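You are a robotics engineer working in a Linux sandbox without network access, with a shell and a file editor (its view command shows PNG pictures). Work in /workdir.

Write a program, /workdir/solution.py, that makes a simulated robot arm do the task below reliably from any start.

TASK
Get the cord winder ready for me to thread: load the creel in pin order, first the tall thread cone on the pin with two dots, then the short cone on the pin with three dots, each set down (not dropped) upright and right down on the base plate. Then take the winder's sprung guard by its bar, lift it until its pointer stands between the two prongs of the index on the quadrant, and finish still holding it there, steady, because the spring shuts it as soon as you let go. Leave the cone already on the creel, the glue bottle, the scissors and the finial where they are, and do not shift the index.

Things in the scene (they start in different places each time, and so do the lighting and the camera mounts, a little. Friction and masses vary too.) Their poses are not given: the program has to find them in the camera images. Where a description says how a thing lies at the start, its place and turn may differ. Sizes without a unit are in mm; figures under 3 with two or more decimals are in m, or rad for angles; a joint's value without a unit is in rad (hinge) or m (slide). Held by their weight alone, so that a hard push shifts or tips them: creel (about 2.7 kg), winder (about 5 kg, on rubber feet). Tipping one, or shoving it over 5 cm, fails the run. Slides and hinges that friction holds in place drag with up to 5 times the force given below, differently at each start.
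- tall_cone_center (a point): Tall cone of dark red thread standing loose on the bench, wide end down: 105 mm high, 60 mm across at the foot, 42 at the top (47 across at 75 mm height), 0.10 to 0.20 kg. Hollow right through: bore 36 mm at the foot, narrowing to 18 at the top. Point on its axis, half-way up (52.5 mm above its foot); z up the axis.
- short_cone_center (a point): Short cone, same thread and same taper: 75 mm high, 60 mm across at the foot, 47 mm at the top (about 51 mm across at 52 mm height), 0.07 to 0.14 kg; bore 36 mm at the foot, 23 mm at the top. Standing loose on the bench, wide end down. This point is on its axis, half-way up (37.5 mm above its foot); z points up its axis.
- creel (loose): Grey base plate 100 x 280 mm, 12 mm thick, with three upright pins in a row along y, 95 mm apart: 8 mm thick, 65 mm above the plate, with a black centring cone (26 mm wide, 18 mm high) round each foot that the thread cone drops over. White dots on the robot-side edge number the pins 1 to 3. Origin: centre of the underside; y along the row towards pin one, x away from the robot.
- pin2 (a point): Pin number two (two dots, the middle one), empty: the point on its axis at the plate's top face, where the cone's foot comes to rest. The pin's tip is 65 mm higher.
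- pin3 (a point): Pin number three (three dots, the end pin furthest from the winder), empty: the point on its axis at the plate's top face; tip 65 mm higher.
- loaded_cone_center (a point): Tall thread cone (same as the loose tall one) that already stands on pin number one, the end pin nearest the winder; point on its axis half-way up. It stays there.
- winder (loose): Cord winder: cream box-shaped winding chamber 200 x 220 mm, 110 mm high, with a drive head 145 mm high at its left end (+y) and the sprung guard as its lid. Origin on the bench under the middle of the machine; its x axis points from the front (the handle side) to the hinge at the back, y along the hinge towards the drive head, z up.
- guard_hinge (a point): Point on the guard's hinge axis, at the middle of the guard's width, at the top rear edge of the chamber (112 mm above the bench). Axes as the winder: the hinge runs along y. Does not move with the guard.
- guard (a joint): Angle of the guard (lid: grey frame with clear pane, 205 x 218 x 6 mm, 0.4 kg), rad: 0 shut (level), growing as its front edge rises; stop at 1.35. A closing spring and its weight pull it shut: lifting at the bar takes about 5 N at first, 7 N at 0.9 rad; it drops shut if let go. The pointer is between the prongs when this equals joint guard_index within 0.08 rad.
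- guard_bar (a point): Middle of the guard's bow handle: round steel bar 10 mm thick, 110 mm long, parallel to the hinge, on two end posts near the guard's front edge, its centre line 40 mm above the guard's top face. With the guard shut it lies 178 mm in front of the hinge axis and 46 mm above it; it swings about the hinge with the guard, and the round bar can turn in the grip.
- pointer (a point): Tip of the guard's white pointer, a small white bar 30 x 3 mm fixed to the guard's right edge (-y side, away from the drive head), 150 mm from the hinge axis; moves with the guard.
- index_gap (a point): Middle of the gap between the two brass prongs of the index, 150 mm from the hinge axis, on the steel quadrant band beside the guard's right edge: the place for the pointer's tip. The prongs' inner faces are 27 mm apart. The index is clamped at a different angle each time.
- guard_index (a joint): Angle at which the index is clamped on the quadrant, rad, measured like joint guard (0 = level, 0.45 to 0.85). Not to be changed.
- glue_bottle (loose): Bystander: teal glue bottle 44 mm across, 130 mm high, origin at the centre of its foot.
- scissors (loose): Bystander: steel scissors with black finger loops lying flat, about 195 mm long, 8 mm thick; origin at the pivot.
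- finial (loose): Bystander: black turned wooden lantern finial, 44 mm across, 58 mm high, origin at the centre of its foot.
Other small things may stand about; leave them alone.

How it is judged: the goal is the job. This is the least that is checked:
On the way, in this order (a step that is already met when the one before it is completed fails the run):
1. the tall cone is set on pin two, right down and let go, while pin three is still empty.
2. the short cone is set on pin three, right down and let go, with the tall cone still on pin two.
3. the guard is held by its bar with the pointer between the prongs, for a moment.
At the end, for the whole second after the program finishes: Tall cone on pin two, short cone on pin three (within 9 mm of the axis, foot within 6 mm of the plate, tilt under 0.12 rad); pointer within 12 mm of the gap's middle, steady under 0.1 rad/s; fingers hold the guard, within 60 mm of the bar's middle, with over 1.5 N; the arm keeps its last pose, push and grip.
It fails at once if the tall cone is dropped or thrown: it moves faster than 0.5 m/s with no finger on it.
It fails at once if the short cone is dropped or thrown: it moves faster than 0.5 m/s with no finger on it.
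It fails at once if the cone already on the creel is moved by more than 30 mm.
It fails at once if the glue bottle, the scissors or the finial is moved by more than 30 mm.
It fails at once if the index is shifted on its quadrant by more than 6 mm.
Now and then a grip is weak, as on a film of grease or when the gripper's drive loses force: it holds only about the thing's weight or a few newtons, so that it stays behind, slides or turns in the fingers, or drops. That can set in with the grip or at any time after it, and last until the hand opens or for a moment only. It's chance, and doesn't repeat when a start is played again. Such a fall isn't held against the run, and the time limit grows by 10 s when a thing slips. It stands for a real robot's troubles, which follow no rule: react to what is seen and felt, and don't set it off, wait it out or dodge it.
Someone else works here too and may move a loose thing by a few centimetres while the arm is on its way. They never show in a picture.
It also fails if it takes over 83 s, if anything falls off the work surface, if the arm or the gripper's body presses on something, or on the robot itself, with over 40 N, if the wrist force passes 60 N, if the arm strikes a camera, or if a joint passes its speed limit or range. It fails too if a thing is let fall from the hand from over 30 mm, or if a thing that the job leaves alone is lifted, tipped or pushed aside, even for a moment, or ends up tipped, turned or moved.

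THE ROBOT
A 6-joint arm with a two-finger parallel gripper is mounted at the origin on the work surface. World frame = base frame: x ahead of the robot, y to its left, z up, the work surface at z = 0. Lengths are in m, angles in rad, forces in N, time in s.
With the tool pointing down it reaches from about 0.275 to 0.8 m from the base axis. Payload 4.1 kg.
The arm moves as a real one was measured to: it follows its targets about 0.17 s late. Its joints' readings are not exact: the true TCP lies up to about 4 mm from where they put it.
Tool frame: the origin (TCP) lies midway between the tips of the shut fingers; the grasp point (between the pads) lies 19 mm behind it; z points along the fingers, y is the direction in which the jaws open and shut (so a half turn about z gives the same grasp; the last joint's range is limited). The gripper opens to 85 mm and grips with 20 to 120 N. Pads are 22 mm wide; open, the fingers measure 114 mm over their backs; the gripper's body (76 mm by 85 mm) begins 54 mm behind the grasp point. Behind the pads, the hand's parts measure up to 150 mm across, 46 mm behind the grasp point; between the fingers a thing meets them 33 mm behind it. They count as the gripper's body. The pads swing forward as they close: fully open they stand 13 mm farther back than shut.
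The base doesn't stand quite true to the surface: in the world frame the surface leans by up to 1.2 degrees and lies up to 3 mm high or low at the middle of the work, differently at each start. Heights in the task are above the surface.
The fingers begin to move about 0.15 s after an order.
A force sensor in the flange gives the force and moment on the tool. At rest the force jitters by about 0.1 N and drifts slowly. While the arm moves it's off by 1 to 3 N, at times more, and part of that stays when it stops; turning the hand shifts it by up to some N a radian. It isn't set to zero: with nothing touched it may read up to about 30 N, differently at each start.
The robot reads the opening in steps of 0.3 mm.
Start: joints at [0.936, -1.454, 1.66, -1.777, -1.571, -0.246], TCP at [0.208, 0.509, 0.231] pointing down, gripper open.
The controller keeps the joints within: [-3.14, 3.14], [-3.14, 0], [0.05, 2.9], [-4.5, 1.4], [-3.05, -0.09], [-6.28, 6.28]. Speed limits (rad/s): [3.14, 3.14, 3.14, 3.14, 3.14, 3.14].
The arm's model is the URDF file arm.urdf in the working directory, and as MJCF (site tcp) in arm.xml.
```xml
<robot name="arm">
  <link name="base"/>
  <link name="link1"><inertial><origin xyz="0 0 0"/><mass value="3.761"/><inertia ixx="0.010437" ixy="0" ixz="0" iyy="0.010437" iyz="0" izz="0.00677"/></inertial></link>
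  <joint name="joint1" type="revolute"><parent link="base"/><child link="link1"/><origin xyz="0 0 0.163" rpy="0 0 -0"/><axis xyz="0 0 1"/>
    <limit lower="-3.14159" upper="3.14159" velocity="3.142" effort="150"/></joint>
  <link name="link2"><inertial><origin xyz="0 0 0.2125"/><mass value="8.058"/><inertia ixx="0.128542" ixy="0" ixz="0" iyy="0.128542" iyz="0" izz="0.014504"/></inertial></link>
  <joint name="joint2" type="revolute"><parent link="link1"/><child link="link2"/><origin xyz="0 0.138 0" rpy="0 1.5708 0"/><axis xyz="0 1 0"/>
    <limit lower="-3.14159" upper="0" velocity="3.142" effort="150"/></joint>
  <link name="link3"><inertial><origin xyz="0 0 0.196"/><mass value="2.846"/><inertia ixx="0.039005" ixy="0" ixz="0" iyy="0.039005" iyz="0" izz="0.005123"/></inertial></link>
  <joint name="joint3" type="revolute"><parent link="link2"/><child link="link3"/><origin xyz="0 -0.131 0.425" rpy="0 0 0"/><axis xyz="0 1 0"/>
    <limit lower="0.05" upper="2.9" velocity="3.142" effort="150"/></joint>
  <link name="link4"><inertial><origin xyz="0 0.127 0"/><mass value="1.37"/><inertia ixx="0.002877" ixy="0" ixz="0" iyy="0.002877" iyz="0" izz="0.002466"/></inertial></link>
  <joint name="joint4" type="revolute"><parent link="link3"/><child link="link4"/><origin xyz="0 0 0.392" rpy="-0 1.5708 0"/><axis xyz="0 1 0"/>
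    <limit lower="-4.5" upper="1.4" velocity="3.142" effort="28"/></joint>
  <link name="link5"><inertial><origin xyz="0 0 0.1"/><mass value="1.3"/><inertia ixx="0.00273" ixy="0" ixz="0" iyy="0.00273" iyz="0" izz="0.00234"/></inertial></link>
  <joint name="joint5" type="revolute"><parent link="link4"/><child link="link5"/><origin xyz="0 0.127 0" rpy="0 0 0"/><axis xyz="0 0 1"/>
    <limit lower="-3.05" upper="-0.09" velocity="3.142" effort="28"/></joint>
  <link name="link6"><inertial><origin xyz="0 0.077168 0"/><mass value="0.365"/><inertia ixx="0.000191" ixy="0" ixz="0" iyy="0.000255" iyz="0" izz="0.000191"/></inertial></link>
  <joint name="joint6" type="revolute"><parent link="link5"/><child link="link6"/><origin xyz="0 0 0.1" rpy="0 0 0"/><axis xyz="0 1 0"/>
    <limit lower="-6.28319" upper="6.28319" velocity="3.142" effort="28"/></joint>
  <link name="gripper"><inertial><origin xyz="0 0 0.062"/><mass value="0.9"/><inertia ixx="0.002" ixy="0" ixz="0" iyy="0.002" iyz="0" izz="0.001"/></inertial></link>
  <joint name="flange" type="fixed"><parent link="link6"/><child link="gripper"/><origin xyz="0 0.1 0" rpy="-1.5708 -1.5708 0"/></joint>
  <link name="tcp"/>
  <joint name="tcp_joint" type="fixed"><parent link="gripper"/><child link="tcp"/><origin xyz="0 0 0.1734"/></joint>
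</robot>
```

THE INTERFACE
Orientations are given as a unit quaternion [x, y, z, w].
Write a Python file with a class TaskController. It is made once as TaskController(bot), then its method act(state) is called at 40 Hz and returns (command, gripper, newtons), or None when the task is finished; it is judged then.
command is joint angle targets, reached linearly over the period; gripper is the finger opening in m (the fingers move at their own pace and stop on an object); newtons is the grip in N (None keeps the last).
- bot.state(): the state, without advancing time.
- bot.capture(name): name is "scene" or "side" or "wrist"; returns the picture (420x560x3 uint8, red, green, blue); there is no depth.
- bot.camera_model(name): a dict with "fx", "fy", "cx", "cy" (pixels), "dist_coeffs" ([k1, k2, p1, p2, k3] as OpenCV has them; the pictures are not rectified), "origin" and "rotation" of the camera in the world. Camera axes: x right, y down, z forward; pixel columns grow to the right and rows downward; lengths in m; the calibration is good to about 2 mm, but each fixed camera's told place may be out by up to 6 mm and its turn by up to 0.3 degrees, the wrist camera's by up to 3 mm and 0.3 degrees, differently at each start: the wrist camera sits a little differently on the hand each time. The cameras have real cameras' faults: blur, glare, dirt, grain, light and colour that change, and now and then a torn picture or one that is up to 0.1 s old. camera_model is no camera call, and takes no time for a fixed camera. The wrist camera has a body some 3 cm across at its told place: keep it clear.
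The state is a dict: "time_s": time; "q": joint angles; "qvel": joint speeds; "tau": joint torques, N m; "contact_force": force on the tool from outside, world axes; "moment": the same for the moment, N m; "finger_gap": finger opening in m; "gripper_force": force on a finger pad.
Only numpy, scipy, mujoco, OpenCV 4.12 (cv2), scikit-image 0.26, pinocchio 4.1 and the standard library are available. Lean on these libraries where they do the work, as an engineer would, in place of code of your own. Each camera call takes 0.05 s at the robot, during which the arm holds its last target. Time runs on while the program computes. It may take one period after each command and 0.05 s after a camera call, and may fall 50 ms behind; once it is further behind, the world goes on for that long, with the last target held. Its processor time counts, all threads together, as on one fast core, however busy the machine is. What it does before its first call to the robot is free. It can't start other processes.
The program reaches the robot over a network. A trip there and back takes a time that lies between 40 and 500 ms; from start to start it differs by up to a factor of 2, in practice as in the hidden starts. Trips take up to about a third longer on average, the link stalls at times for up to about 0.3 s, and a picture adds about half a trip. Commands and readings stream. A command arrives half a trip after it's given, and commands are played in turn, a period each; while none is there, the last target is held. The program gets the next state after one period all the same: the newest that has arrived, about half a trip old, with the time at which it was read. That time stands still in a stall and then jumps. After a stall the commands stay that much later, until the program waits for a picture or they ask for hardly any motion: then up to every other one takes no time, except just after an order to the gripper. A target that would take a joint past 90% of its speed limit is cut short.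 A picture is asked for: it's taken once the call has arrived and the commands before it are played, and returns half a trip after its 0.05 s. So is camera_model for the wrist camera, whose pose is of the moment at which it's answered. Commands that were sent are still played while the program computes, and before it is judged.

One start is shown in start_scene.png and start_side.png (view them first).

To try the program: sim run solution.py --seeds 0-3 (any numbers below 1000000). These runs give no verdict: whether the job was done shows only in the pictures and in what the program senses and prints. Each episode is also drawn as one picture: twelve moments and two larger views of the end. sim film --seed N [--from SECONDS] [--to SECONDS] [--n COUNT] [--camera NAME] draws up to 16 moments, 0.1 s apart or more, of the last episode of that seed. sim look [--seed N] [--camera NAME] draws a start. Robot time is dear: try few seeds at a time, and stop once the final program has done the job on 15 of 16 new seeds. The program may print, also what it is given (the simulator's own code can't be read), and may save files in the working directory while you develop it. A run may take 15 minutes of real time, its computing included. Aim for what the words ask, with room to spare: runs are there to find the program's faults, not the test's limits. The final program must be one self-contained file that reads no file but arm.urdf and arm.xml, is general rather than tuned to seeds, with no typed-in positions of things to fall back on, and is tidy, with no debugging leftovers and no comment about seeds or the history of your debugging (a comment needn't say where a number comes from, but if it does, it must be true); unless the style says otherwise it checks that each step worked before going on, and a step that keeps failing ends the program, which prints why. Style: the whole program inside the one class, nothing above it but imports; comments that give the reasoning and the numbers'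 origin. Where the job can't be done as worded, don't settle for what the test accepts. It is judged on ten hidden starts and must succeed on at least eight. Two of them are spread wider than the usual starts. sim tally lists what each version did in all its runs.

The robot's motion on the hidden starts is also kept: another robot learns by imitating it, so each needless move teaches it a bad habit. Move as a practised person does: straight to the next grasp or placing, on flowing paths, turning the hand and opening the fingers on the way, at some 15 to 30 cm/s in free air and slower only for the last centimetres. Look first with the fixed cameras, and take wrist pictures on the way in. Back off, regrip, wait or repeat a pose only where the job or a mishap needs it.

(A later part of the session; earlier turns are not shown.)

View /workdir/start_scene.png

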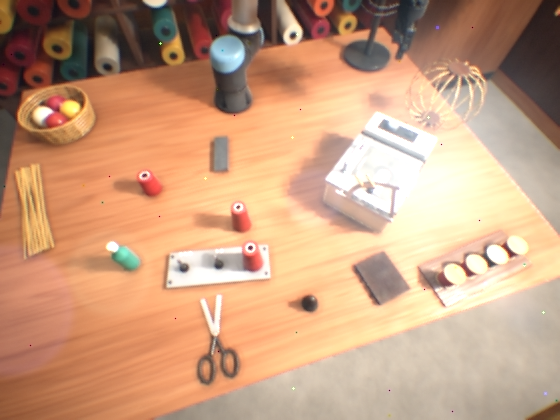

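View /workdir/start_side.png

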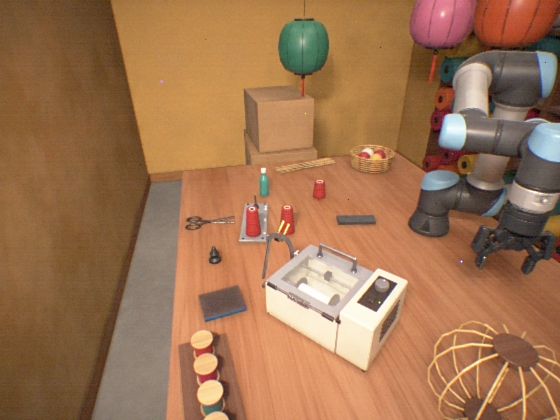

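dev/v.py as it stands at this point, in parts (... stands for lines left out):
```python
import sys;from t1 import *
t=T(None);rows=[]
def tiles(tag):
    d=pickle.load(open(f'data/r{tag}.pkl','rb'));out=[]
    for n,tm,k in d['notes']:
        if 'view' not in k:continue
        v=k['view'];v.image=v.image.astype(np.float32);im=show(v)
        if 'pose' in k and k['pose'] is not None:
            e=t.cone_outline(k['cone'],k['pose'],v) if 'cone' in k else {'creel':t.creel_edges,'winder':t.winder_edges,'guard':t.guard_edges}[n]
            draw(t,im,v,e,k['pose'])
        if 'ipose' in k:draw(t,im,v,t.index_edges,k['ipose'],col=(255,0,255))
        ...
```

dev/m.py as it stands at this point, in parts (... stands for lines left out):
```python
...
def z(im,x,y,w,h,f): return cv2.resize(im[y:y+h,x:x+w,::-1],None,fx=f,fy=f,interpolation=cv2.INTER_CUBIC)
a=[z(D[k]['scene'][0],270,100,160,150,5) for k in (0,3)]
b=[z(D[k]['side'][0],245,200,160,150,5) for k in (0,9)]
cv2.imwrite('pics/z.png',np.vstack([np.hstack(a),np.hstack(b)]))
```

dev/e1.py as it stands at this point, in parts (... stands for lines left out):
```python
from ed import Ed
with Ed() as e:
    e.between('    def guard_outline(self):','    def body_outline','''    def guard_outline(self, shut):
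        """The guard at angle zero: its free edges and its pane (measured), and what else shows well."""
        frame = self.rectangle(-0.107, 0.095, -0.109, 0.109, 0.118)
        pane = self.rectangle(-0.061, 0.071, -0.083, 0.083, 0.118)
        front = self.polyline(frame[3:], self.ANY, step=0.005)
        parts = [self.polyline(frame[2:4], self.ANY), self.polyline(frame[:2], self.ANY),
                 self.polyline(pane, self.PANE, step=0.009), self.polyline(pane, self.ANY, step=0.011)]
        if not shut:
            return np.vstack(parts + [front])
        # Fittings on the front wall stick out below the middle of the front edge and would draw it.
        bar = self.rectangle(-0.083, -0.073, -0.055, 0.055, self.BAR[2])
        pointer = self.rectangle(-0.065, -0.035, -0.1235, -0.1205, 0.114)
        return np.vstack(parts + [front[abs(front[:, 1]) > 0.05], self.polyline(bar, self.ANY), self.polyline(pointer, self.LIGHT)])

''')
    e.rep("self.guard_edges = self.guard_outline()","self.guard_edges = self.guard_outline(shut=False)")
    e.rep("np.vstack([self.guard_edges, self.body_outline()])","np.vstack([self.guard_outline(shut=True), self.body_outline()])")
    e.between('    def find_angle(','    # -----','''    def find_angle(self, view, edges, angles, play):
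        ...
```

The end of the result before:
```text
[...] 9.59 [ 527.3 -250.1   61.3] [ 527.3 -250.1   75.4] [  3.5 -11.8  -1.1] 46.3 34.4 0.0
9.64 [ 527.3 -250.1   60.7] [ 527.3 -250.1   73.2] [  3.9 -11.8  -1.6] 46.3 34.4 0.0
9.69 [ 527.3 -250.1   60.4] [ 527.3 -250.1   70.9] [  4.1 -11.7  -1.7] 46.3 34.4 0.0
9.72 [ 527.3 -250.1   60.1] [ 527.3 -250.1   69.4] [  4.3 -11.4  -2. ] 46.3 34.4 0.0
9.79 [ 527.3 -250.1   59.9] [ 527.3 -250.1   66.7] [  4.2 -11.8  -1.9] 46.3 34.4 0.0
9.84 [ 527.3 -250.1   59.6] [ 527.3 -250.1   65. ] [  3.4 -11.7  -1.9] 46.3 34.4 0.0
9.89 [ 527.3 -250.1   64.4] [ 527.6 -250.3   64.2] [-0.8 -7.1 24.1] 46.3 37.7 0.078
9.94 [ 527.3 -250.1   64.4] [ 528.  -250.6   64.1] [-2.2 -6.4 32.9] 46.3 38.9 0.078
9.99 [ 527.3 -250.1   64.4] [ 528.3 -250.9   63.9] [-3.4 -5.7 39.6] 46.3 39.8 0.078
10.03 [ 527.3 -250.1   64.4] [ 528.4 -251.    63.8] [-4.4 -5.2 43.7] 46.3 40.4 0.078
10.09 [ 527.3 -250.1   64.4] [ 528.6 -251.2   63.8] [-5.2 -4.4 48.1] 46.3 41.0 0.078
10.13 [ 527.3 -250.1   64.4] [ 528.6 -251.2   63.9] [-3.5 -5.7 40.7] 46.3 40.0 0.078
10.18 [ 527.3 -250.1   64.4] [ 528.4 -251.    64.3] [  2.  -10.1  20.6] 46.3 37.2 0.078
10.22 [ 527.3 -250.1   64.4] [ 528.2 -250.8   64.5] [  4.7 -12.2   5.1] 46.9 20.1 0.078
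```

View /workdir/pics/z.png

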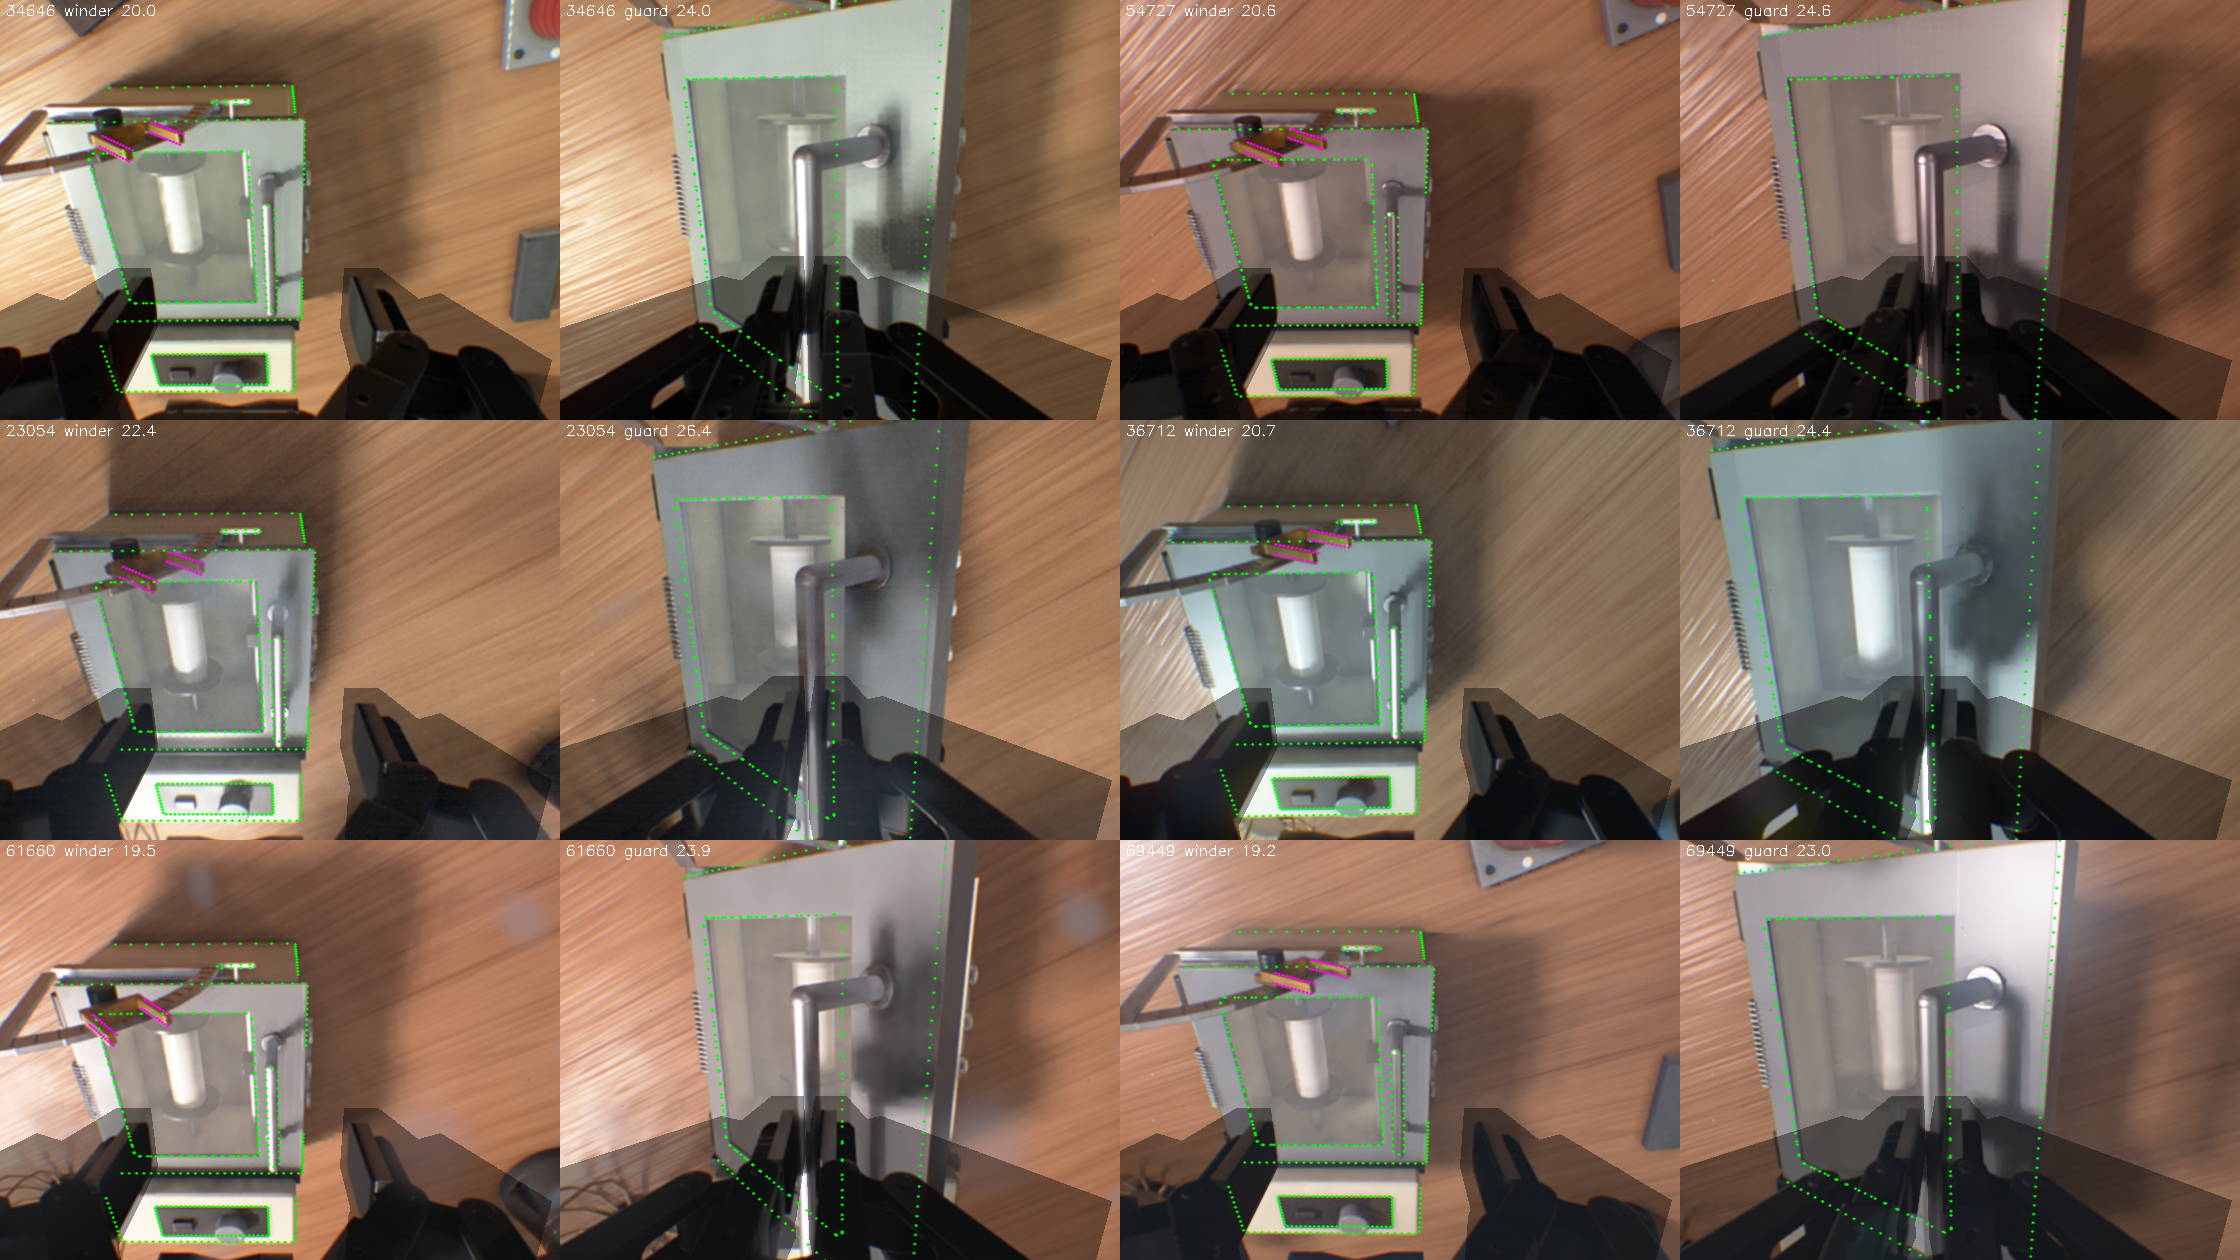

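```bash
cd /workdir; cat > dev/p.py <<'E'
# independent check: guard and index angle from the fixed cameras' last pictures
from v import *
out=[]
for tag in sys.argv[1:]:
    d=pickle.load(open(f'data/r{tag}.pkl','rb'));N={n:k for n,tm,k in d['notes']}
    if 'guard' not in N:continue
    idx=N['guard']['index'];row=[];msg=f"{tag} wrist: index {idx:.3f} guard {N['guard']['angle']:.3f}"
    for c,first,last in(('scene',d['pics'][0][1],d['pics'][-2][1]),('side',d['pics'][1][1],d['pics'][-1][1])):
        t.lenses={};t.bot=Bot({c:[first],c+'_m':d['ms'][c]});v0=t.look(c);t.bot.d[c]=[last];v=t.look(c)
        w,_=t.search([v0],t.winder_edges,t.turns(N['winder']['pose'],.02,.01),t.shifts(.02,.002),.002)
        t.winder=t.refine(v0,lambda _:t.winder_edges,w,[.01,.01,.004,.008,.008,.05])
        g=t.find_angle(v,t.guard_edges,np.arange(.2,1.1,.005),0);i=t.find_angle(v0,t.index_edges,np.arange(.35,.95,.005),0) if c=='scene' else (0,0)
        msg+=f" | {c}: guard {g[0]:.3f} ({g[1]:.2f}) index {i[0]:.3f} ({i[1]:.2f})"
        u,w=t.project(v,t.apply(t.swung(idx),[[-.05,-.125,.112]]));p=cv2.getRectSubPix(cv2.remap(last,*t.lenses[c][1],2)[:,:,::-1].copy(),(50,50),(float(u[0]),float(w[0])))
        row.append(cv2.resize(p,None,fx=6,fy=6,interpolation=cv2.INTER_CUBIC))
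    print(msg);im=np.vstack(row);cv2.putText(im,tag,(5,15),0,.5,(0,255,0));out.append(im)
while len(out)%6:out.append(out[0]*0)
cv2.imwrite('pics/z.png',np.vstack([np.hstack(out[i:i+6]) for i in range(0,len(out),6)]))
E
python dev/p.py 34646 54727 23054 36712 61660 69449
```

View /workdir/pics/z.png

```text
34646 wrist: index 0.730 guard 0.740 | scene: guard 0.715 (0.60) index 0.740 (0.45) | side: guard 0.700 (0.69) index 0.000 (0.00)
54727 wrist: index 0.670 guard 0.645 | scene: guard 0.585 (0.56) index 0.695 (0.46) | side: guard 0.635 (0.37) index 0.000 (0.00)
23054 wrist: index 0.695 guard 0.710 | scene: guard 0.655 (0.40) index 0.695 (0.25) | side: guard 0.675 (0.65) index 0.000 (0.00)
36712 wrist: index 0.525 guard 0.565 | scene: guard 0.490 (0.54) index 0.600 (0.37) | side: guard 0.500 (0.48) index 0.000 (0.00)
61660 wrist: index 0.810 guard 0.815 | scene: guard 0.785 (0.42) index 0.815 (0.20) | side: guard 0.780 (0.58) index 0.000 (0.00)
69449 wrist: index 0.565 guard 0.550 | scene: guard 0.535 (0.62) index 0.560 (0.39) | side: guard 0.545 (0.65) index 0.000 (0.00)
```

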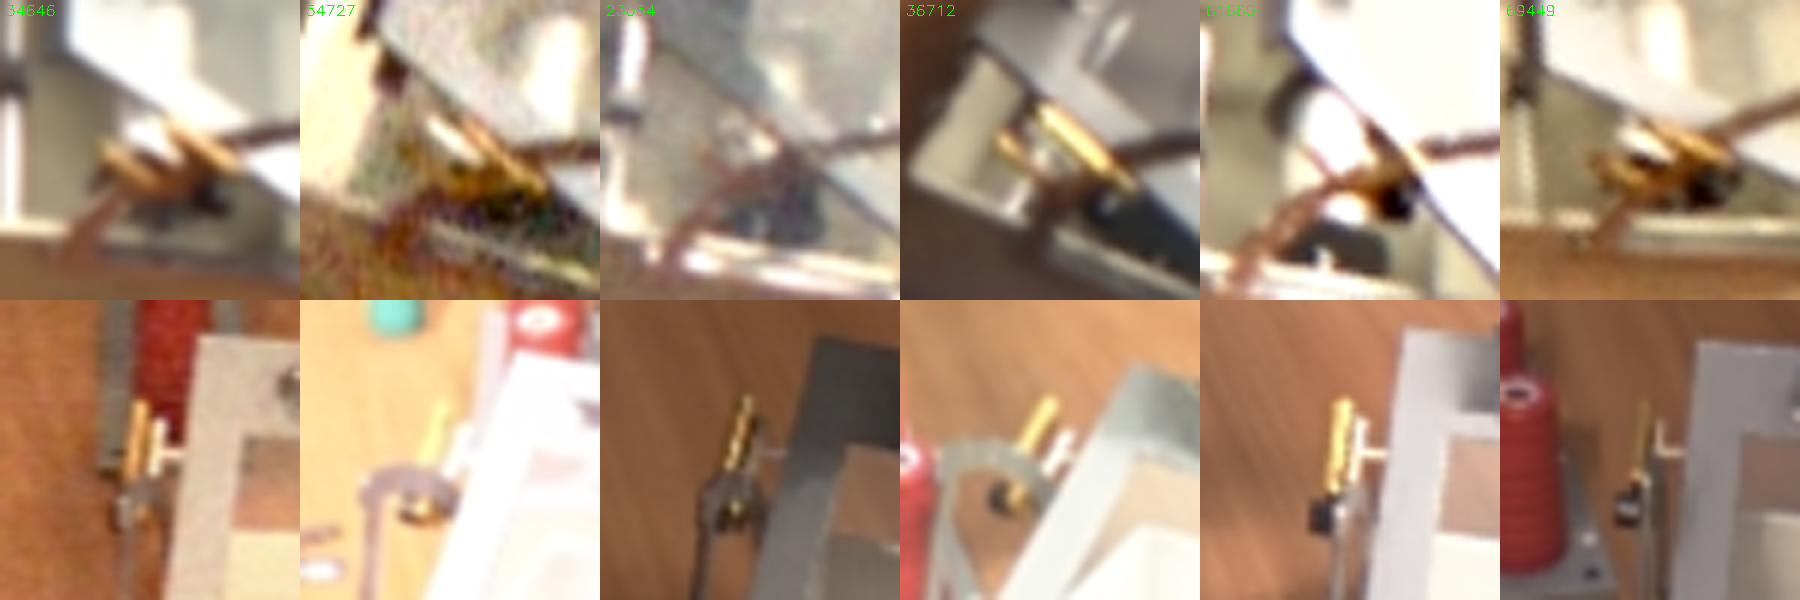

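```bash
cd /workdir; cat > dev/a.py <<'E'
from v import *
for tag,side in zip('34646 54727 23054 36712 61660 69449'.split(),(.7,.635,.675,.5,.78,.545)):
    d=pickle.load(open(f'data/r{tag}.pkl','rb'));N={n:k for n,tm,k in d['notes']}
    v=N['guard']['view'];v.image=v.image.astype(np.float32);t.winder=N['winder']['pose'];idx=N['guard']['index'];A=idx+np.arange(-.15,.1,.004);m=''
    for px in(0,.001,.004):
        sh=np.array([(x,y,0) for x in np.arange(-px,px+1e-4,.001) for y in np.arange(-.004,.0041,.001)])@t.winder[:3,:3].T
        S=np.array([t.scores(v,t.guard_edges,t.swung(a),sh) for a in A]);i,j=np.unravel_index(S.argmax(),S.shape)
        m+=f' | {A[i]-side:+.3f} {S.max():.2f} {(sh[j]@t.winder[:3,:3]*1000).round()[:2]}'
    b=t.apply(np.linalg.inv(t.winder),fk(d['log'][-1][0]['q'])[0]+[0,0,.019])-t.HINGE
    print(tag,m,'kin',round(np.arccos(-b[0]/.18385)-.2529-side,3),N['held']['local'][1].round(4),Rot.from_matrix(t.winder[:3,:3]).as_euler('xyz')[:2])
E
python dev/a.py
```

```text
34646  | -0.060 0.52 [-0.  1.] | -0.044 0.54 [-1.  1.] | +0.040 0.68 [-3.  1.] kin 0.016 0.0013 [0.0108 0.0029]
54727  | -0.007 0.69 [0. 0.] | +0.009 0.74 [-1. -0.] | +0.009 0.74 [-1. -0.] kin 0.014 0.0023 [ 0.017  -0.0055]
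23054  | -0.086 0.43 [0. 1.] | -0.070 0.44 [-1.  1.] | +0.018 0.46 [-3.  2.] kin 0.004 0.0022 [0.0152 0.0053]
36712  | -0.057 0.53 [0. 0.] | -0.037 0.56 [-1.  0.] | +0.051 0.64 [-3.  1.] kin 0.006 -0.0 [ 0.0074 -0.0126]
61660  | -0.064 0.55 [-0.  1.] | -0.052 0.55 [-1.  1.] | +0.032 0.56 [-3.  1.] kin 0.006 0.0003 [0.0062 0.0074]
69449  | -0.066 0.49 [0. 0.] | -0.014 0.53 [-1.  0.] | +0.006 0.65 [-2.  1.] kin 0.007 0.003 [0.0126 0.0129]
```

```bash
cd /workdir; cat > dev/e2.py <<'E'
from ed import Ed
with Ed() as e:
    e.between('    def load(self, cone):','    # ------------------------------------------------------------------ keeping clear','''    def load(self, cone):
        """One try at taking a cone from wherever it is to its pin."""
        if self.grip is None:
            trouble = (yield from self.seek(cone)) or (yield from self.pick(cone))
            if trouble or self.grip is None:
                return trouble
        trouble = (yield from self.carry(cone)) or (yield from self.place(cone))
        if self.grip is not None and self.slipped_out(cone):
            # It will be found again where the hand was, if it stayed behind or fell straight.
            self.cones[cone.name] = self.frame(np.r_[self.tcp()[:2], self.cones[cone.name][2, 3]])
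            yield from self.let_go(self.CONE_OPENING)
        return trouble

    def other(self, cone):
        return self.SHORT if cone is self.TALL else self.TALL

    def on_pin(self, cone):
        """Whether the cone was last seen upright round its pin and down on the plate (the bore has 5 mm of play)."""
        pose = self.cones[cone.name]
        off = pose[:3, 3] - self.apply(self.creel, self.pin(cone.pin))
        return np.hypot(*off[:2]) < 0.007 and off[2] < 0.006 and pose[2, 2] > np.cos(0.1)

    def seek(self, cone):
        """If the cone has gone missing, looks for it from higher up and with the scene camera."""
        if not self.missing:
            return None
        trouble = yield from self.travel(np.r_[self.hand[:2], max(self.hand[2], self.OVER_WINDER), self.hand[3], 0])
        if trouble:
            return trouble
        other, loaded = self.other(cone), self.apply(self.creel, self.pin(1))
        for view in ((yield from self.glance()), self.look("scene")):
            for spot in self.red_spots(view):
                pose, score = self.find_cone(view, cone, spot, 0.03)
                if np.linalg.norm(spot - loaded) > 0.045 and score > max(0.5, self.find_cone(view, other, spot, 0.03)[1]):
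                    if np.linalg.norm(spot - self.cones[other.name][:3, 3]) < 0.04:
                        self.cones[other.name] = self.cones[cone.name]      # each was taken for the other
                    self.cones[cone.name], self.missing = pose, False
                    return None
        return f"the {cone.name} is nowhere to be seen standing"

    def pick(self, cone):
        """Grips the cone from above, unless it turns out to be on its pin already."""
        # The picture is taken as late as is safe, in case the cone was moved meanwhile.
        foot, other = self.cones[cone.name][:3, 3], self.other(cone)
        self.opening = self.CONE_OPENING
        heading = self.free_heading(cone, foot, self.heading(self.creel) - np.pi / 2)
        trouble = yield from self.travel(np.r_[foot + (cone.height + 0.045) * self.UP, heading, 0])
        if trouble:
            return trouble
        view = yield from self.glance()
        pose, score = self.find_cone(view, cone, foot, 0.06)
        if score < 0.55:
            tilts = [tilt * np.array([np.cos(way), np.sin(way), 0]) for tilt in (0.13, 0.26, 0.39) for way in np.arange(8) * np.pi / 4]
            pose, score = max((pose, score), self.find_cone(view, cone, foot, 0.06, tilts), key=lambda found: found[1])
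        rival = self.find_cone(view, other, pose[:3, 3], 0.02)[1]
        self.note('cone', view=view, pose=pose, score=score, rival=rival, moved=pose[:3, 3] - foot, cone=cone)
        if score < max(0.42, rival):
            self.missing = True
            return f"the {cone.name} is not where it was"
        self.cones[cone.name] = pose
        if np.linalg.norm(pose[:2, 3] - self.apply(self.creel, self.pin(cone.pin))[:2]) < 0.03:
            self.hide(view, self.cone_hull(cone, pose))
            self.update_creel(view)
            if self.on_pin(cone):
                return None
        # A close neighbour decides how the hand may be turned, so it is placed anew as well.
        if np.linalg.norm(self.cones[other.name][:3, 3] - pose[:3, 3]) < 0.15:
            found, score = self.find_cone(view, other, self.cones[other.name][:3, 3], 0.03)
            if score > 0.55:
                self.cones[other.name] = found
        hang = cone.hold - self.PADS - 0.002        # half open, the pads stand back a little
        middle = self.apply(pose, cone.hold * self.UP)
        heading = self.free_heading(cone, middle - cone.hold * self.UP, heading)
        over = np.r_[middle + (cone.height - cone.hold + 0.025) * self.UP, heading, 0]
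        grasp = np.r_[middle + (hang - cone.hold) * self.UP, heading, 0]
        trouble = yield from self.move([(over, self.NEAR), (grasp, self.NEAR)], self.bump_watch())
        if trouble:
            return trouble
        zero = self.force()
        yield from self.close()
        self.note('grip', gap=self.state["finger_gap"])
        if not 2 * cone.top < self.state["finger_gap"] < 2 * self.FOOT:
            yield from self.let_go(self.CONE_OPENING)
            return f"the fingers missed the {cone.name}"
        # hang is how far the cone reaches below the TCP; the gap shrinks if it slides down.
        self.grip = SimpleNamespace(hang=hang, gap=self.state["finger_gap"] - 0.0006, zero=zero)
        return None

    def slipped_out(self, cone):
        return self.state["finger_gap"] < 2 * cone.top - 0.005

    def mind_grip(self, cone):
        """Reports a lost cone. If it only slides, the taper tells how far, and the hand rises as much."""
        if self.slipped_out(cone):
            return f"the {cone.name} slipped out of the fingers"
        slide = np.clip((self.grip.gap - max(self.state["finger_gap"], 2 * cone.top)) / self.TAPER, 0, 0.1 * self.PERIOD)
        self.grip.gap -= slide * self.TAPER
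        self.grip.hang += slide
        self.hand[2] += slide
        return None

    def carry(self, cone):
        """Takes the held cone to 22 mm over its pin's tip, which covers the bench's unknown lean."""
        pin = self.apply(self.creel, self.pin(cone.pin))
        heading = self.free_heading(cone, pin, self.heading(self.creel) - np.pi / 2)
        hover = np.r_[pin + (self.PIN_TIP - self.PLATE + 0.022 + self.grip.hang) * self.UP, heading, 0]
        bumped = self.bump_watch(self.grip.zero)
        return (yield from self.travel(hover, cone, lambda: self.mind_grip(cone) or bumped()))

    def place(self, cone):
        """Lowers the held cone over its pin until the plate is felt, lets go, and sees that it stands."""
        # Cone and creel are measured in one picture, so the camera's and the arm's errors cancel.
        view = yield from self.glance(lambda: self.mind_grip(cone))
        tool = self.forward(self.state["q"])
        pose, score = self.find_held(view, cone, tool)
        held = np.linalg.inv(tool) @ pose
        self.note('held', view=SimpleNamespace(**{**vars(view), 'image': view.image.copy()}), pose=pose, score=score, cone=cone, local=held[:3, 3], axis=held[:3, 2], hang=self.grip.hang)
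        trouble = self.mind_grip(cone)
        if trouble or score < 0.4:
            return trouble or f"the {cone.name} is not to be seen in the fingers"
        self.hide(view, self.cone_hull(cone, pose))
        if not self.update_creel(view):
            return "the creel is not to be seen"
        self.offsets.append(self.apply(held, cone.hold * self.UP)[1])

        # A cone that has turned in the fingers is stood upright by leaning the hand.
        turned = np.arctan2(held[0, 2], -held[2, 2])
        lean = turned if abs(turned) > 0.06 else 0.0
        pin = self.apply(self.creel, self.pin(cone.pin))
        seat = np.r_[pin - self.orientation(self.hand[3], lean) @ held[:3, 3], self.hand[3], lean]
        # Of the two heights, the one seen now and the one known from the grasp, the higher is the safer.
        seat[2] = max(seat[2], pin[2] + self.grip.hang)
        rise, hang, zero = np.r_[self.UP, 0, 0], self.grip.hang, self.force()

        def feel():
            push = self.force() - zero
            self.give(push * [1, 1, 0], 4.0)
            high = self.tcp()[2] - seat[2] - (self.grip.hang - hang) > 0.008
            if push[2] > (10.0 if high else 4.0):
                self.hand[2] = self.tcp()[2]
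                return f"the {cone.name} caught on its pin" if high else "down"
            return self.mind_grip(cone)

        report = yield from self.move([(seat + 0.078 * rise, self.NEAR), (seat + 0.016 * rise, self.NEAR),
                                       (seat + 0.003 * rise, 0.04), (seat - 0.012 * rise, self.CREEP)], feel)
        self.note('touch', off=self.tcp() - seat[:3], kin=self.tcp()[2] - pin[2] - self.grip.hang)
        # With no report the way has run out: a weak grip has let the fingers slide down the cone.
        if report not in ("down", None):
            return report
        yield from self.let_go(self.CONE_OPENING)
        view = self.look("wrist")
        self.cones[cone.name], score = self.find_cone(view, cone, pin, 0.012)
        self.note('seated', view=view, pose=self.cones[cone.name], score=score, cone=cone, off=self.cones[cone.name][:3, 3] - pin)
        return None if score > 0.35 and self.on_pin(cone) else f"the {cone.name} does not seem to be right down on its pin"

    def open_guard(self):
        """One try at gripping the guard's bar and lifting it to the index."""
        if self.index is None:
            trouble = yield from self.read_winder()
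            if trouble:
                return trouble
        self.opening = self.BAR_OPENING
        trouble = yield from self.move([(self.at_bar(0, 0.07), self.FREE), (self.at_bar(0), self.NEAR)], self.bump_watch())
        if trouble:
            self.index = None
            return trouble
        zero = self.force()
        yield from self.close()
        gap = self.state["finger_gap"]
        self.note('bar', gap=gap, push=(self.force() - zero) @ self.winder[:3, :3])
        if not 0.006 < gap < 0.014:
            self.index = None
            yield from self.let_go(self.BAR_OPENING)
            return "the fingers missed the bar"

        def feel():
            # The hinge leaves the bar one way to go; across that way the hand yields.
            angle = self.guard_angle() + self.BAR_BEARING
            way = self.winder[:3, :3] @ [np.sin(angle), 0, np.cos(angle)]
            push = self.force() - zero
            self.give(push - way * (push @ way), 5.0)
            return "the bar slipped out of the fingers" if self.state["finger_gap"] < 0.004 else None

        def swing(start, end):
            origin = self.hand - self.at_bar(start)
            return self.move([(origin + self.at_bar(angle), 0.10) for angle in np.linspace(start, end, 30)[1:]], feel)

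        trouble = (yield from swing(0, self.index)) or (yield from self.wait(0.35, feel))
        self.note('lifted', angle=self.guard_angle(), index=self.index)
        # A third of the index's tolerance is made good.
        if not trouble and abs(self.guard_angle() - self.index) > 0.027:
            trouble = (yield from swing(self.guard_angle(), self.index)) or (yield from self.wait(0.35, feel))
        load = np.linalg.norm(self.force() - zero)
        self.note('guard', angle=self.guard_angle(), index=self.index, push=(self.force() - zero) @ self.winder[:3, :3], trim=self.hand - self.at_bar(self.index), gap=self.state["finger_gap"])
        if not trouble:
            # The spring pulls with 5 to 7 N, and the fingers must still be shut on the bar.
            if load > 3 and abs(self.state["finger_gap"] - gap) < 0.002 and abs(self.guard_angle() - self.index) < 0.04:
                return None
            trouble = "the guard is not firmly held at the index"
            yield from swing(self.guard_angle(), 0)
        yield from self.let_go(self.BAR_OPENING)
        return trouble

    def read_winder(self):
        """Finds the winder and the index's angle with the wrist camera, on the way to the bar."""
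        # The hand comes in past the quadrant, leaning so that the camera sees the prongs against
        # the grey guard, and most of the guard clear of the fingers.
        self.opening = self.CONE_OPENING
        spot = self.apply(self.winder, [-0.07, -0.10, self.OVER_WINDER])
        trouble = yield from self.travel(np.r_[spot, self.heading(self.winder) - np.pi / 2, -0.22])
        if trouble:
            return trouble
        view = yield from self.glance()
        # The cones were held midway between the jaws: wherever they seemed to be instead is the
        # camera's sideways error, which would otherwise make the fingers shove the bar.
        pose, score = self.relocate(view, self.winder_edges, self.winder)
        if score < 0.35:
            found = self.find_winder([self.look("scene"), self.look("side")])
            self.winder = self.winder if found is None else found
            return "the winder is not where it was"
        old, self.winder = self.winder, pose
        angles = np.arange(0.38, 0.92, 0.005)
        scores = [self.score(view, self.index_edges, self.swung(angle)) for angle in angles]
        self.note('winder', view=view, pose=self.winder, score=score, moved=self.winder[:3, 3] - old[:3, 3], index=angles[np.argmax(scores)], clarity=max(scores), ipose=self.swung(angles[np.argmax(scores)]))
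        if self.offsets:
            self.winder = self.frame(-np.mean(self.offsets) * self.forward(self.q)[:3, 1]) @ pose
        if max(scores) < 0.25:
            return "the index is not to be seen"
        self.index = angles[np.argmax(scores)]
        return None

    def at_bar(self, angle, above=0.0):
        """The hand's pose that holds the bar at a guard angle.

        The hand stays upright, so that the front finger comes to lie under the load like a hook.
        The bar turns in the grip and rolls down the pads by its radius, 5 mm, per radian.
        """
        lift = above + 0.005 * angle - self.PADS
        return np.r_[self.apply(self.swung(angle), self.BAR) + lift * self.UP, self.heading(self.winder) - np.pi / 2, 0]

    def guard_angle(self):
        """The held guard's angle, from how far back the fingers are: a slide along them does not alter that."""
        ahead = (self.HINGE - self.apply(np.linalg.inv(self.winder), self.tcp() + self.PADS * self.UP))[0]
        return np.arccos(min(ahead / np.linalg.norm(self.BAR - self.HINGE), 1)) - self.BAR_BEARING

    def note(self, *a, **k):
        pass

''')
    e.rep('''        # The cones were held midway between the jaws: wherever they seemed to be instead is the
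        # camera's sideways error, which would otherwise make the fingers shove the bar.
''','')
    e.rep('''        if self.offsets:
''','''        # The cones were held midway between the jaws: wherever they seemed to be instead is the
        # camera's sideways error, which would otherwise make the fingers shove the bar.
        if self.offsets:
''')
    e.rep("    BAR_OPENING =","    BAR_BEARING = np.arctan2(0.046, 0.178)      # of the bar from the hinge, with the guard shut\n    BAR_OPENING =")
    e.rep("        self.cones = {}\n","""        self.cones = {}         # last known poses, by name
        self.missing = False    # the cone in turn is not at its last known pose
        self.grip = None        # set while a cone is held
        self.offsets = []       # how far off the jaws' middle each held cone seemed
        self.index = None       # the index's angle, once read
""")
    e.between("    def find_cone(self","    def find_creel",'''    def find_cone(self, view, cone, near, span, tilts=None):
        """Pose and score of a cone within span of a point: upright, or near one of the tilts (rotation vectors)."""
        starts = [self.frame(near) @ self.turned(tilt, cone.hold * self.UP) for tilt in tilts or [np.zeros(3)]]
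        shifts = self.shifts(span, 0.004)
        lean = 0.1 if tilts else 0.008
        # From afar a cone's size says nothing about its height, so it is kept on the bench.
        return self.fit_cone(view, cone, starts, shifts[np.linalg.norm(shifts, axis=1) < 1.1 * span], 0.004,
                             [0.02, 0.02, 0.01 if view.near else 0.002, lean, lean, 1e-4])

    def find_held(self, view, cone, tool):
        """Pose and score of the cone in the fingers; a poor match is tried again slid and turned."""
        hanging = self.frame(tool[:3, 3] - self.grip.hang * self.UP)
        spread = [0.01, 0.01, 0.005, 0.04, 0.04, 1e-4]
        found = self.fit_cone(view, cone, [hanging], self.shifts(0.008, 0.002), 0.002, spread)
        if found[1] > 0.6:
            return found
        starts = [self.frame(-slide * self.UP) @ hanging @ self.turned(turn * tool[:3, 1], self.grip.hang * self.UP)
                  for slide in np.arange(-0.005, 0.02, 0.005) for turn in np.arange(-0.48, 0.5, 0.08)]
        return max(found, self.fit_cone(view, cone, starts, self.shifts(0.008, 0.002), 0.002, spread), key=lambda fit: fit[1])

    def fit_cone(self, view, cone, starts, shifts, step, spread):
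        def outline(pose):
            return self.cone_outline(cone, pose, view)
        pose, _ = max((self.search([view], outline(start), [start], shifts, step) for start in starts), key=lambda fit: fit[1])
        pose = self.refine(view, outline, pose, spread)
        return pose, self.score(view, outline(pose), pose)

''')
    e.between("    def swung(self","    # -----",'''    def update_creel(self, view):
        """Places the creel anew from a wrist picture, or failing that from the scene camera's."""
        pose, score = self.relocate(view, self.creel_edges, self.creel)
        self.note('creel', view=view, pose=pose, score=score, moved=pose[:3, 3] - self.creel[:3, 3])
        if score > 0.45:
            self.creel = pose
        return score > 0.45

    def swung(self, angle):
        """Pose of something that was turned about the winder's hinge by the angle."""
        return self.winder @ self.turned([0, angle, 0], self.HINGE)

''')
    e.rep(", or failing that from the scene camera's.","; says whether it could.")
    e.between('    def guard_outline(self','    def body_outline','''    def guard_outline(self):
        """The shut guard: its free edges, its pane, the bar and the pointer (measured)."""
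        frame = self.rectangle(-0.107, 0.095, -0.109, 0.109, 0.118)
        pane = self.rectangle(-0.061, 0.071, -0.083, 0.083, 0.118)
        bar = self.rectangle(-0.083, -0.073, -0.055, 0.055, self.BAR[2])
        pointer = self.rectangle(-0.065, -0.035, -0.1235, -0.1205, 0.114)
        # Fittings on the front wall stick out below the middle of the front edge and would draw it.
        front = self.polyline(frame[3:], self.ANY, step=0.005)
        return np.vstack([self.polyline(frame[2:4], self.ANY), front[abs(front[:, 1]) > 0.05], self.polyline(frame[:2], self.ANY),
                          self.polyline(pane, self.PANE, step=0.009), self.polyline(pane, self.ANY, step=0.011),
                          self.polyline(bar, self.ANY), self.polyline(pointer, self.LIGHT)])

''')
    e.rep("        self.guard_edges = self.guard_outline(shut=False)\n","");e.rep("self.guard_outline(shut=True)","self.guard_outline()")
    e.rep('''    @staticmethod
    def apply(''','''    @staticmethod
    def turned(rotation_vector, about):
        pose = np.eye(4)
        pose[:3, :3] = Rotation.from_rotvec(rotation_vector).as_matrix()
        pose[:3, 3] = about - pose[:3, :3] @ about
        return pose

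    @staticmethod
    def orientation(heading, lean):
        return Rotation.from_euler("ZXY", [heading, np.pi, lean]).as_matrix()

    @staticmethod
    def apply(''')
    e.rep('''Rotation.from_euler("ZXY", [self.hand[3], np.pi, self.hand[4]]).as_matrix()''',"self.orientation(*self.hand[3:])")
    e.between("    def wait(self","    def close(",'''    def wait(self, seconds, watch):
        for _ in range(round(seconds / self.PERIOD)):
            yield self.command()
            report = watch()
            if report:
                return report
        return None

    def glance(self, watch=lambda: None):
        """A wrist picture as soon as the arm has all but caught up: a picture may be 0.1 s old."""
        yield from self.wait(1.0, lambda: watch() or np.linalg.norm(self.tcp() - self.hand[:3]) < 0.0015)
        return self.look("wrist")

''')
    e.between("    def close(","    def force(",'''    def close(self):
        """Shuts the fingers and waits until they press, or have stopped without."""
        self.opening, gaps = 0.0, [self.state["finger_gap"]]

        def stopped():
            gaps.append(self.state["finger_gap"])
            return self.state["gripper_force"] > 0.6 * self.GRIP or (len(gaps) > 30 and gaps[-15] - gaps[-1] < 0.001)
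        yield from self.wait(2.0, stopped)

    def let_go(self, opening):
        """Opens the fingers and waits until they are well on their way."""
        free = min(max(self.state["finger_gap"] + 0.004, opening - 0.025), opening - 0.002)
        self.opening, self.grip = opening, None
        yield from self.wait(1.5, lambda: self.state["finger_gap"] > free)

    def tcp(self):
        return self.forward(self.state["q"])[:3, 3]

''')
    e.rep('self.hand[:3] = self.forward(self.state["q"])[:3, 3]',"self.hand[:3] = self.tcp()")
    e.rep("hang = self.hang if load else 0.0","hang = self.grip.hang if load else 0.0")
    e.rep(" and self.cones[cone.name] is not None:",":")
    e.rep("(0.03 if hang else 0)","(0.04 if hang else 0)")
E
python dev/e2.py; sed -i "s/,'guard':t.guard_edges//" dev/v.py; sim run dev/run.py --seeds 10-15 | grep -v drawn
```

```text
seed 10: ran (26.16 s, 0.6 s of it while the program computed)
  peaks (forces smoothed over 0.04 s; joint_speed as a share of its limit): {'wrist_N': 10.92, 'joint_speed': 0.31}
  printed:
    4.58 cone {'score': 0.7463, 'rival': 0.6001, 'moved': [2.0, 4.2, -5.3]}
    6.24 grip {'gap': 0.0477}
    8.28 held {'score': 0.6467, 'local': [0.1, -0.5, 72.5], 'axis': [0.0029, -0.0074, -1.0], 'hang': 0.0729}
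    8.28 creel {'score': 0.8698, 'moved': [-1.5, -1.4, -6.9]}
    10.35 touch {'off': [-0.0, 0.0, -1.0], 'kin': -0.001}
    10.82 seated {'score': 0.6177, 'off': [-0.0, -0.3, 1.2]}
    12.75 cone {'score': 0.7324, 'rival': 0.488, 'moved': [1.6, -0.8, -3.1]}
    14.28 grip {'gap': 0.0526}
    16.59 held {'score': 0.7195, 'local': [-0.4, -0.6, 28.2], 'axis': [0.0063, -0.0122, -0.9999], 'hang': 0.029}
    16.59 creel {'score': 0.8852, 'moved': [-0.3, 1.6, -2.1]}
    18.07 touch {'off': [-0.0, 0.0, 1.9], 'kin': 0.0019}
    18.50 seated {'score': 0.6323, 'off': [0.1, 0.1, 2.1]}
    20.82 winder {'score': 0.679, 'moved': [-4.3, -2.5, -0.4], 'index': 0.535, 'clarity': 0.7695}
    22.69 bar {'gap': 0.0087, 'push': [-5.5493, 0.6183, 4.192]}
    24.44 lifted {'angle': 0.5299, 'index': 0.535}
    24.44 guard {'angle': 0.5299, 'index': 0.535, 'push': [-0.5866, -3.3339, -9.7742], 'trim': [0.0, -0.0, -0.1, -0.0, 0.0], 'gap': 0.0087}
    Both cones are on their pins and the guard is held at the index.
    tag 32039
seed 11: ran (27.88 s, 0.54 s of it while the program computed)
  peaks (forces smoothed over 0.04 s; joint_speed as a share of its limit): {'wrist_N': 14.5, 'joint_speed': 0.27}
  printed:
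    4.89 cone {'score': 0.7574, 'rival': 0.5228, 'moved': [4.9, 13.2, -8.6]}
    6.42 grip {'gap': 0.0474}
    8.07 held {'score': 0.699, 'local': [0.1, 1.7, 58.1], 'axis': [-0.0133, 0.0026, -0.9999], 'hang': 0.059}
    8.07 creel {'score': 0.8767, 'moved': [0.8, 9.6, -7.1]}
    10.45 touch {'off': [-0.0, 0.0, -2.6], 'kin': -0.0026}
    10.86 seated {'score': 0.69, 'off': [-0.2, -0.7, 1.7]}
    12.82 cone {'score': 0.7095, 'rival': 0.5086, 'moved': [1.3, 11.5, -8.3]}
    14.37 grip {'gap': 0.0531}
    16.89 held {'score': 0.6799, 'local': [0.3, 1.7, 31.6], 'axis': [-0.0222, 0.0015, -0.9998], 'hang': 0.029}
    16.89 creel {'score': 0.833, 'moved': [0.4, 0.8, -1.0]}
    18.72 touch {'off': [0.0, -0.1, 0.1], 'kin': 0.0026}
    19.35 seated {'score': 0.6775, 'off': [-0.5, -0.6, 3.3]}
    22.05 winder {'score': 0.6418, 'moved': [-4.7, 7.2, -5.9], 'index': 0.865, 'clarity': 0.5221}
    23.94 bar {'gap': 0.0087, 'push': [-2.5435, 0.1644, 1.1071]}
    26.29 lifted {'angle': 0.8555, 'index': 0.865}
    26.29 guard {'angle': 0.8555, 'index': 0.865, 'push': [-7.7677, 6.2564, -5.276], 'trim': [-1.4, 1.0, 0.6, 0.0, 0.0], 'gap': 0.0087}
    Both cones are on their pins and the guard is held at the index.
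    tag 71792
seed 12: ran (26.78 s, 0.63 s of it while the program computed)
  peaks (forces smoothed over 0.04 s; joint_speed as a share of its limit): {'wrist_N': 10.56, 'joint_speed': 0.38}
  printed:
    4.38 cone {'score': 0.7581, 'rival': 0.5421, 'moved': [1.0, 3.3, -3.7]}
    5.85 grip {'gap': 0.0472}
    7.92 held {'score': 0.7357, 'local': [0.3, 0.2, 54.8], 'axis': [0.002, 0.0112, -0.9999], 'hang': 0.059}
    7.92 creel {'score': 0.855, 'moved': [-1.4, 2.4, 0.4]}
    10.34 touch {'off': [0.1, -0.0, -2.9], 'kin': -0.0029}
    10.76 seated {'score': 0.6873, 'off': [-0.1, -0.4, 2.1]}
    13.16 cone {'score': 0.7797, 'rival': 0.4732, 'moved': [2.0, 6.6, -0.4]}
    14.58 grip {'gap': 0.0518}
    16.45 held {'score': 0.7926, 'local': [0.2, 0.5, 26.6], 'axis': [-0.0025, 0.0111, -0.9999], 'hang': 0.029}
    16.45 creel {'score': 0.8253, 'moved': [-0.8, 2.7, -1.3]}
    18.25 touch {'off': [-0.0, 0.0, 0.1], 'kin': 0.0001}
    18.67 seated {'score': 0.7231, 'off': [-0.1, -0.2, 2.9]}
    21.14 winder {'score': 0.632, 'moved': [-5.0, 3.1, -1.2], 'index': 0.73, 'clarity': 0.6491}
    23.02 bar {'gap': 0.0087, 'push': [-9.3828, 0.1819, 4.7216]}
    25.12 lifted {'angle': 0.7198, 'index': 0.73}
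    25.12 guard {'angle': 0.7198, 'index': 0.73, 'push': [-5.1893, 3.8046, -5.9829], 'trim': [-0.6, -0.6, 0.4, 0.0, 0.0], 'gap': 0.0087}
    Both cones are on their pins and the guard is held at the index.
    tag 38056
seed 13: ran (26.86 s, 0.61 s of it while the program computed)
  peaks (forces smoothed over 0.04 s; joint_speed as a share of its limit): {'wrist_N': 11.83, 'joint_speed': 0.32}; upsets: ['tall_cone was moved 32 mm at 3.8 s']
  printed:
    4.88 cone {'score': 0.7864, 'rival': 0.6584, 'moved': [-14.8, -20.9, -2.8]}
    6.43 grip {'gap': 0.048}
    9.04 held {'score': 0.6641, 'local': [-1.8, 3.4, 59.7], 'axis': [-0.0122, -0.0174, -0.9998], 'hang': 0.059}
    9.04 creel {'score': 0.8597, 'moved': [-1.7, 2.2, -4.2]}
    11.32 touch {'off': [0.0, 0.1, -1.8], 'kin': -0.0011}
    11.93 seated {'score': 0.5449, 'off': [-0.1, -1.0, 1.6]}
    13.82 cone {'score': 0.7648, 'rival': 0.4843, 'moved': [2.3, 4.7, -2.8]}
    15.25 grip {'gap': 0.0528}
    16.76 held {'score': 0.7658, 'local': [-0.7, 3.3, 29.3], 'axis': [-0.009, -0.0213, -0.9997], 'hang': 0.029}
    16.76 creel {'score': 0.8225, 'moved': [0.4, 1.9, -1.7]}
    18.51 touch {'off': [0.0, 0.0, 0.9], 'kin': 0.0012}
    19.13 seated {'score': 0.5717, 'off': [0.6, -0.5, 1.9]}
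    21.45 winder {'score': 0.7146, 'moved': [-4.3, -0.6, -0.3], 'index': 0.545, 'clarity': 0.6875}
    23.49 bar {'gap': 0.0087, 'push': [2.6078, -0.361, 0.4288]}
    25.27 lifted {'angle': 0.5356, 'index': 0.545}
    25.27 guard {'angle': 0.5356, 'index': 0.545, 'push': [-4.8456, -2.3702, -6.3605], 'trim': [0.0, -0.0, -0.0, 0.0, 0.0], 'gap': 0.0087}
    Both cones are on their pins and the guard is held at the index.
    tag 32141
seed 14: ran (27.37 s, 0.55 s of it while the program computed)
  peaks (forces smoothed over 0.04 s; joint_speed as a share of its limit): {'wrist_N': 15.38, 'joint_speed': 0.47}
  printed:
    4.60 cone {'score': 0.7578, 'rival': 0.4906, 'moved': [3.6, 0.6, -6.3]}
    6.09 grip {'gap': 0.0485}
    8.21 held {'score': 0.7693, 'local': [-0.7, 1.2, 57.8], 'axis': [-0.0131, 0.0068, -0.9999], 'hang': 0.059}
    8.21 creel {'score': 0.807, 'moved': [0.5, -0.0, -1.9]}
    10.53 touch {'off': [-0.0, 0.0, -2.4], 'kin': -0.0024}
    10.98 seated {'score': 0.6738, 'off': [0.1, -0.7, 1.9]}
    12.61 cone {'score': 0.7438, 'rival': 0.4767, 'moved': [2.0, 3.0, -4.0]}
    14.06 grip {'gap': 0.052}
    15.95 held {'score': 0.6434, 'local': [-0.1, 1.6, 32.3], 'axis': [-0.01, 0.0061, -0.9999], 'hang': 0.0318}
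    15.95 creel {'score': 0.7502, 'moved': [-0.7, 1.7, -1.5]}
    17.57 touch {'off': [-0.1, 0.1, 2.0], 'kin': 0.0025}
    18.37 seated {'score': 0.6259, 'off': [0.3, -0.6, 3.7]}
    21.87 winder {'score': 0.6315, 'moved': [-0.4, -2.4, -5.1], 'index': 0.695, 'clarity': 0.6689}
    23.70 bar {'gap': 0.0087, 'push': [-13.747, 2.6203, 5.092]}
    25.75 lifted {'angle': 0.6831, 'index': 0.695}
    25.75 guard {'angle': 0.6831, 'index': 0.695, 'push': [-4.6557, 5.1901, -7.405], 'trim': [-1.4, -1.1, 0.5, -0.0, -0.0], 'gap': 0.0087}
    Both cones are on their pins and the guard is held at the index.
    tag 00694
seed 15: ran (28.77 s, 0.54 s of it while the program computed)
  peaks (forces smoothed over 0.04 s; joint_speed as a share of its limit): {'wrist_N': 15.89, 'joint_speed': 0.39}
  printed:
    4.98 cone {'score': 0.7266, 'rival': 0.5968, 'moved': [-2.0, 3.1, -13.4]}
    6.51 grip {'gap': 0.0482}
    8.85 held {'score': 0.7467, 'local': [-1.4, -1.8, 57.0], 'axis': [0.0148, -0.0018, -0.9999], 'hang': 0.059}
    8.85 creel {'score': 0.8541, 'moved': [0.0, 1.6, -8.1]}
    11.43 touch {'off': [0.0, 0.0, -2.4], 'kin': -0.0024}
    12.35 seated {'score': 0.6231, 'off': [0.5, -0.6, -0.1]}
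    14.26 cone {'score': 0.722, 'rival': 0.4216, 'moved': [1.3, 5.2, -8.3]}
    15.72 grip {'gap': 0.0534}
    17.82 held {'score': 0.7374, 'local': [-0.3, -1.6, 26.9], 'axis': [0.0193, -0.0031, -0.9998], 'hang': 0.029}
    17.82 creel {'score': 0.8174, 'moved': [0.2, 1.0, -2.1]}
    19.71 touch {'off': [0.0, -0.1, 0.0], 'kin': 0.0}
    20.13 seated {'score': 0.6779, 'off': [0.4, -0.5, 2.0]}
    23.43 winder {'score': 0.6851, 'moved': [-1.3, 4.5, 1.8], 'index': 0.59, 'clarity': 0.5902}
    25.29 bar {'gap': 0.0087, 'push': [-7.6769, 0.8481, 5.3608]}
    27.15 lifted {'angle': 0.5774, 'index': 0.59}
    27.15 guard {'angle': 0.5774, 'index': 0.59, 'push': [-4.8046, 2.9195, -5.8612], 'trim': [-0.8, -0.8, 0.4, -0.0, -0.0], 'gap': 0.0087}
    Both cones are on their pins and the guard is held at the index.
    tag 78449
6 run
```

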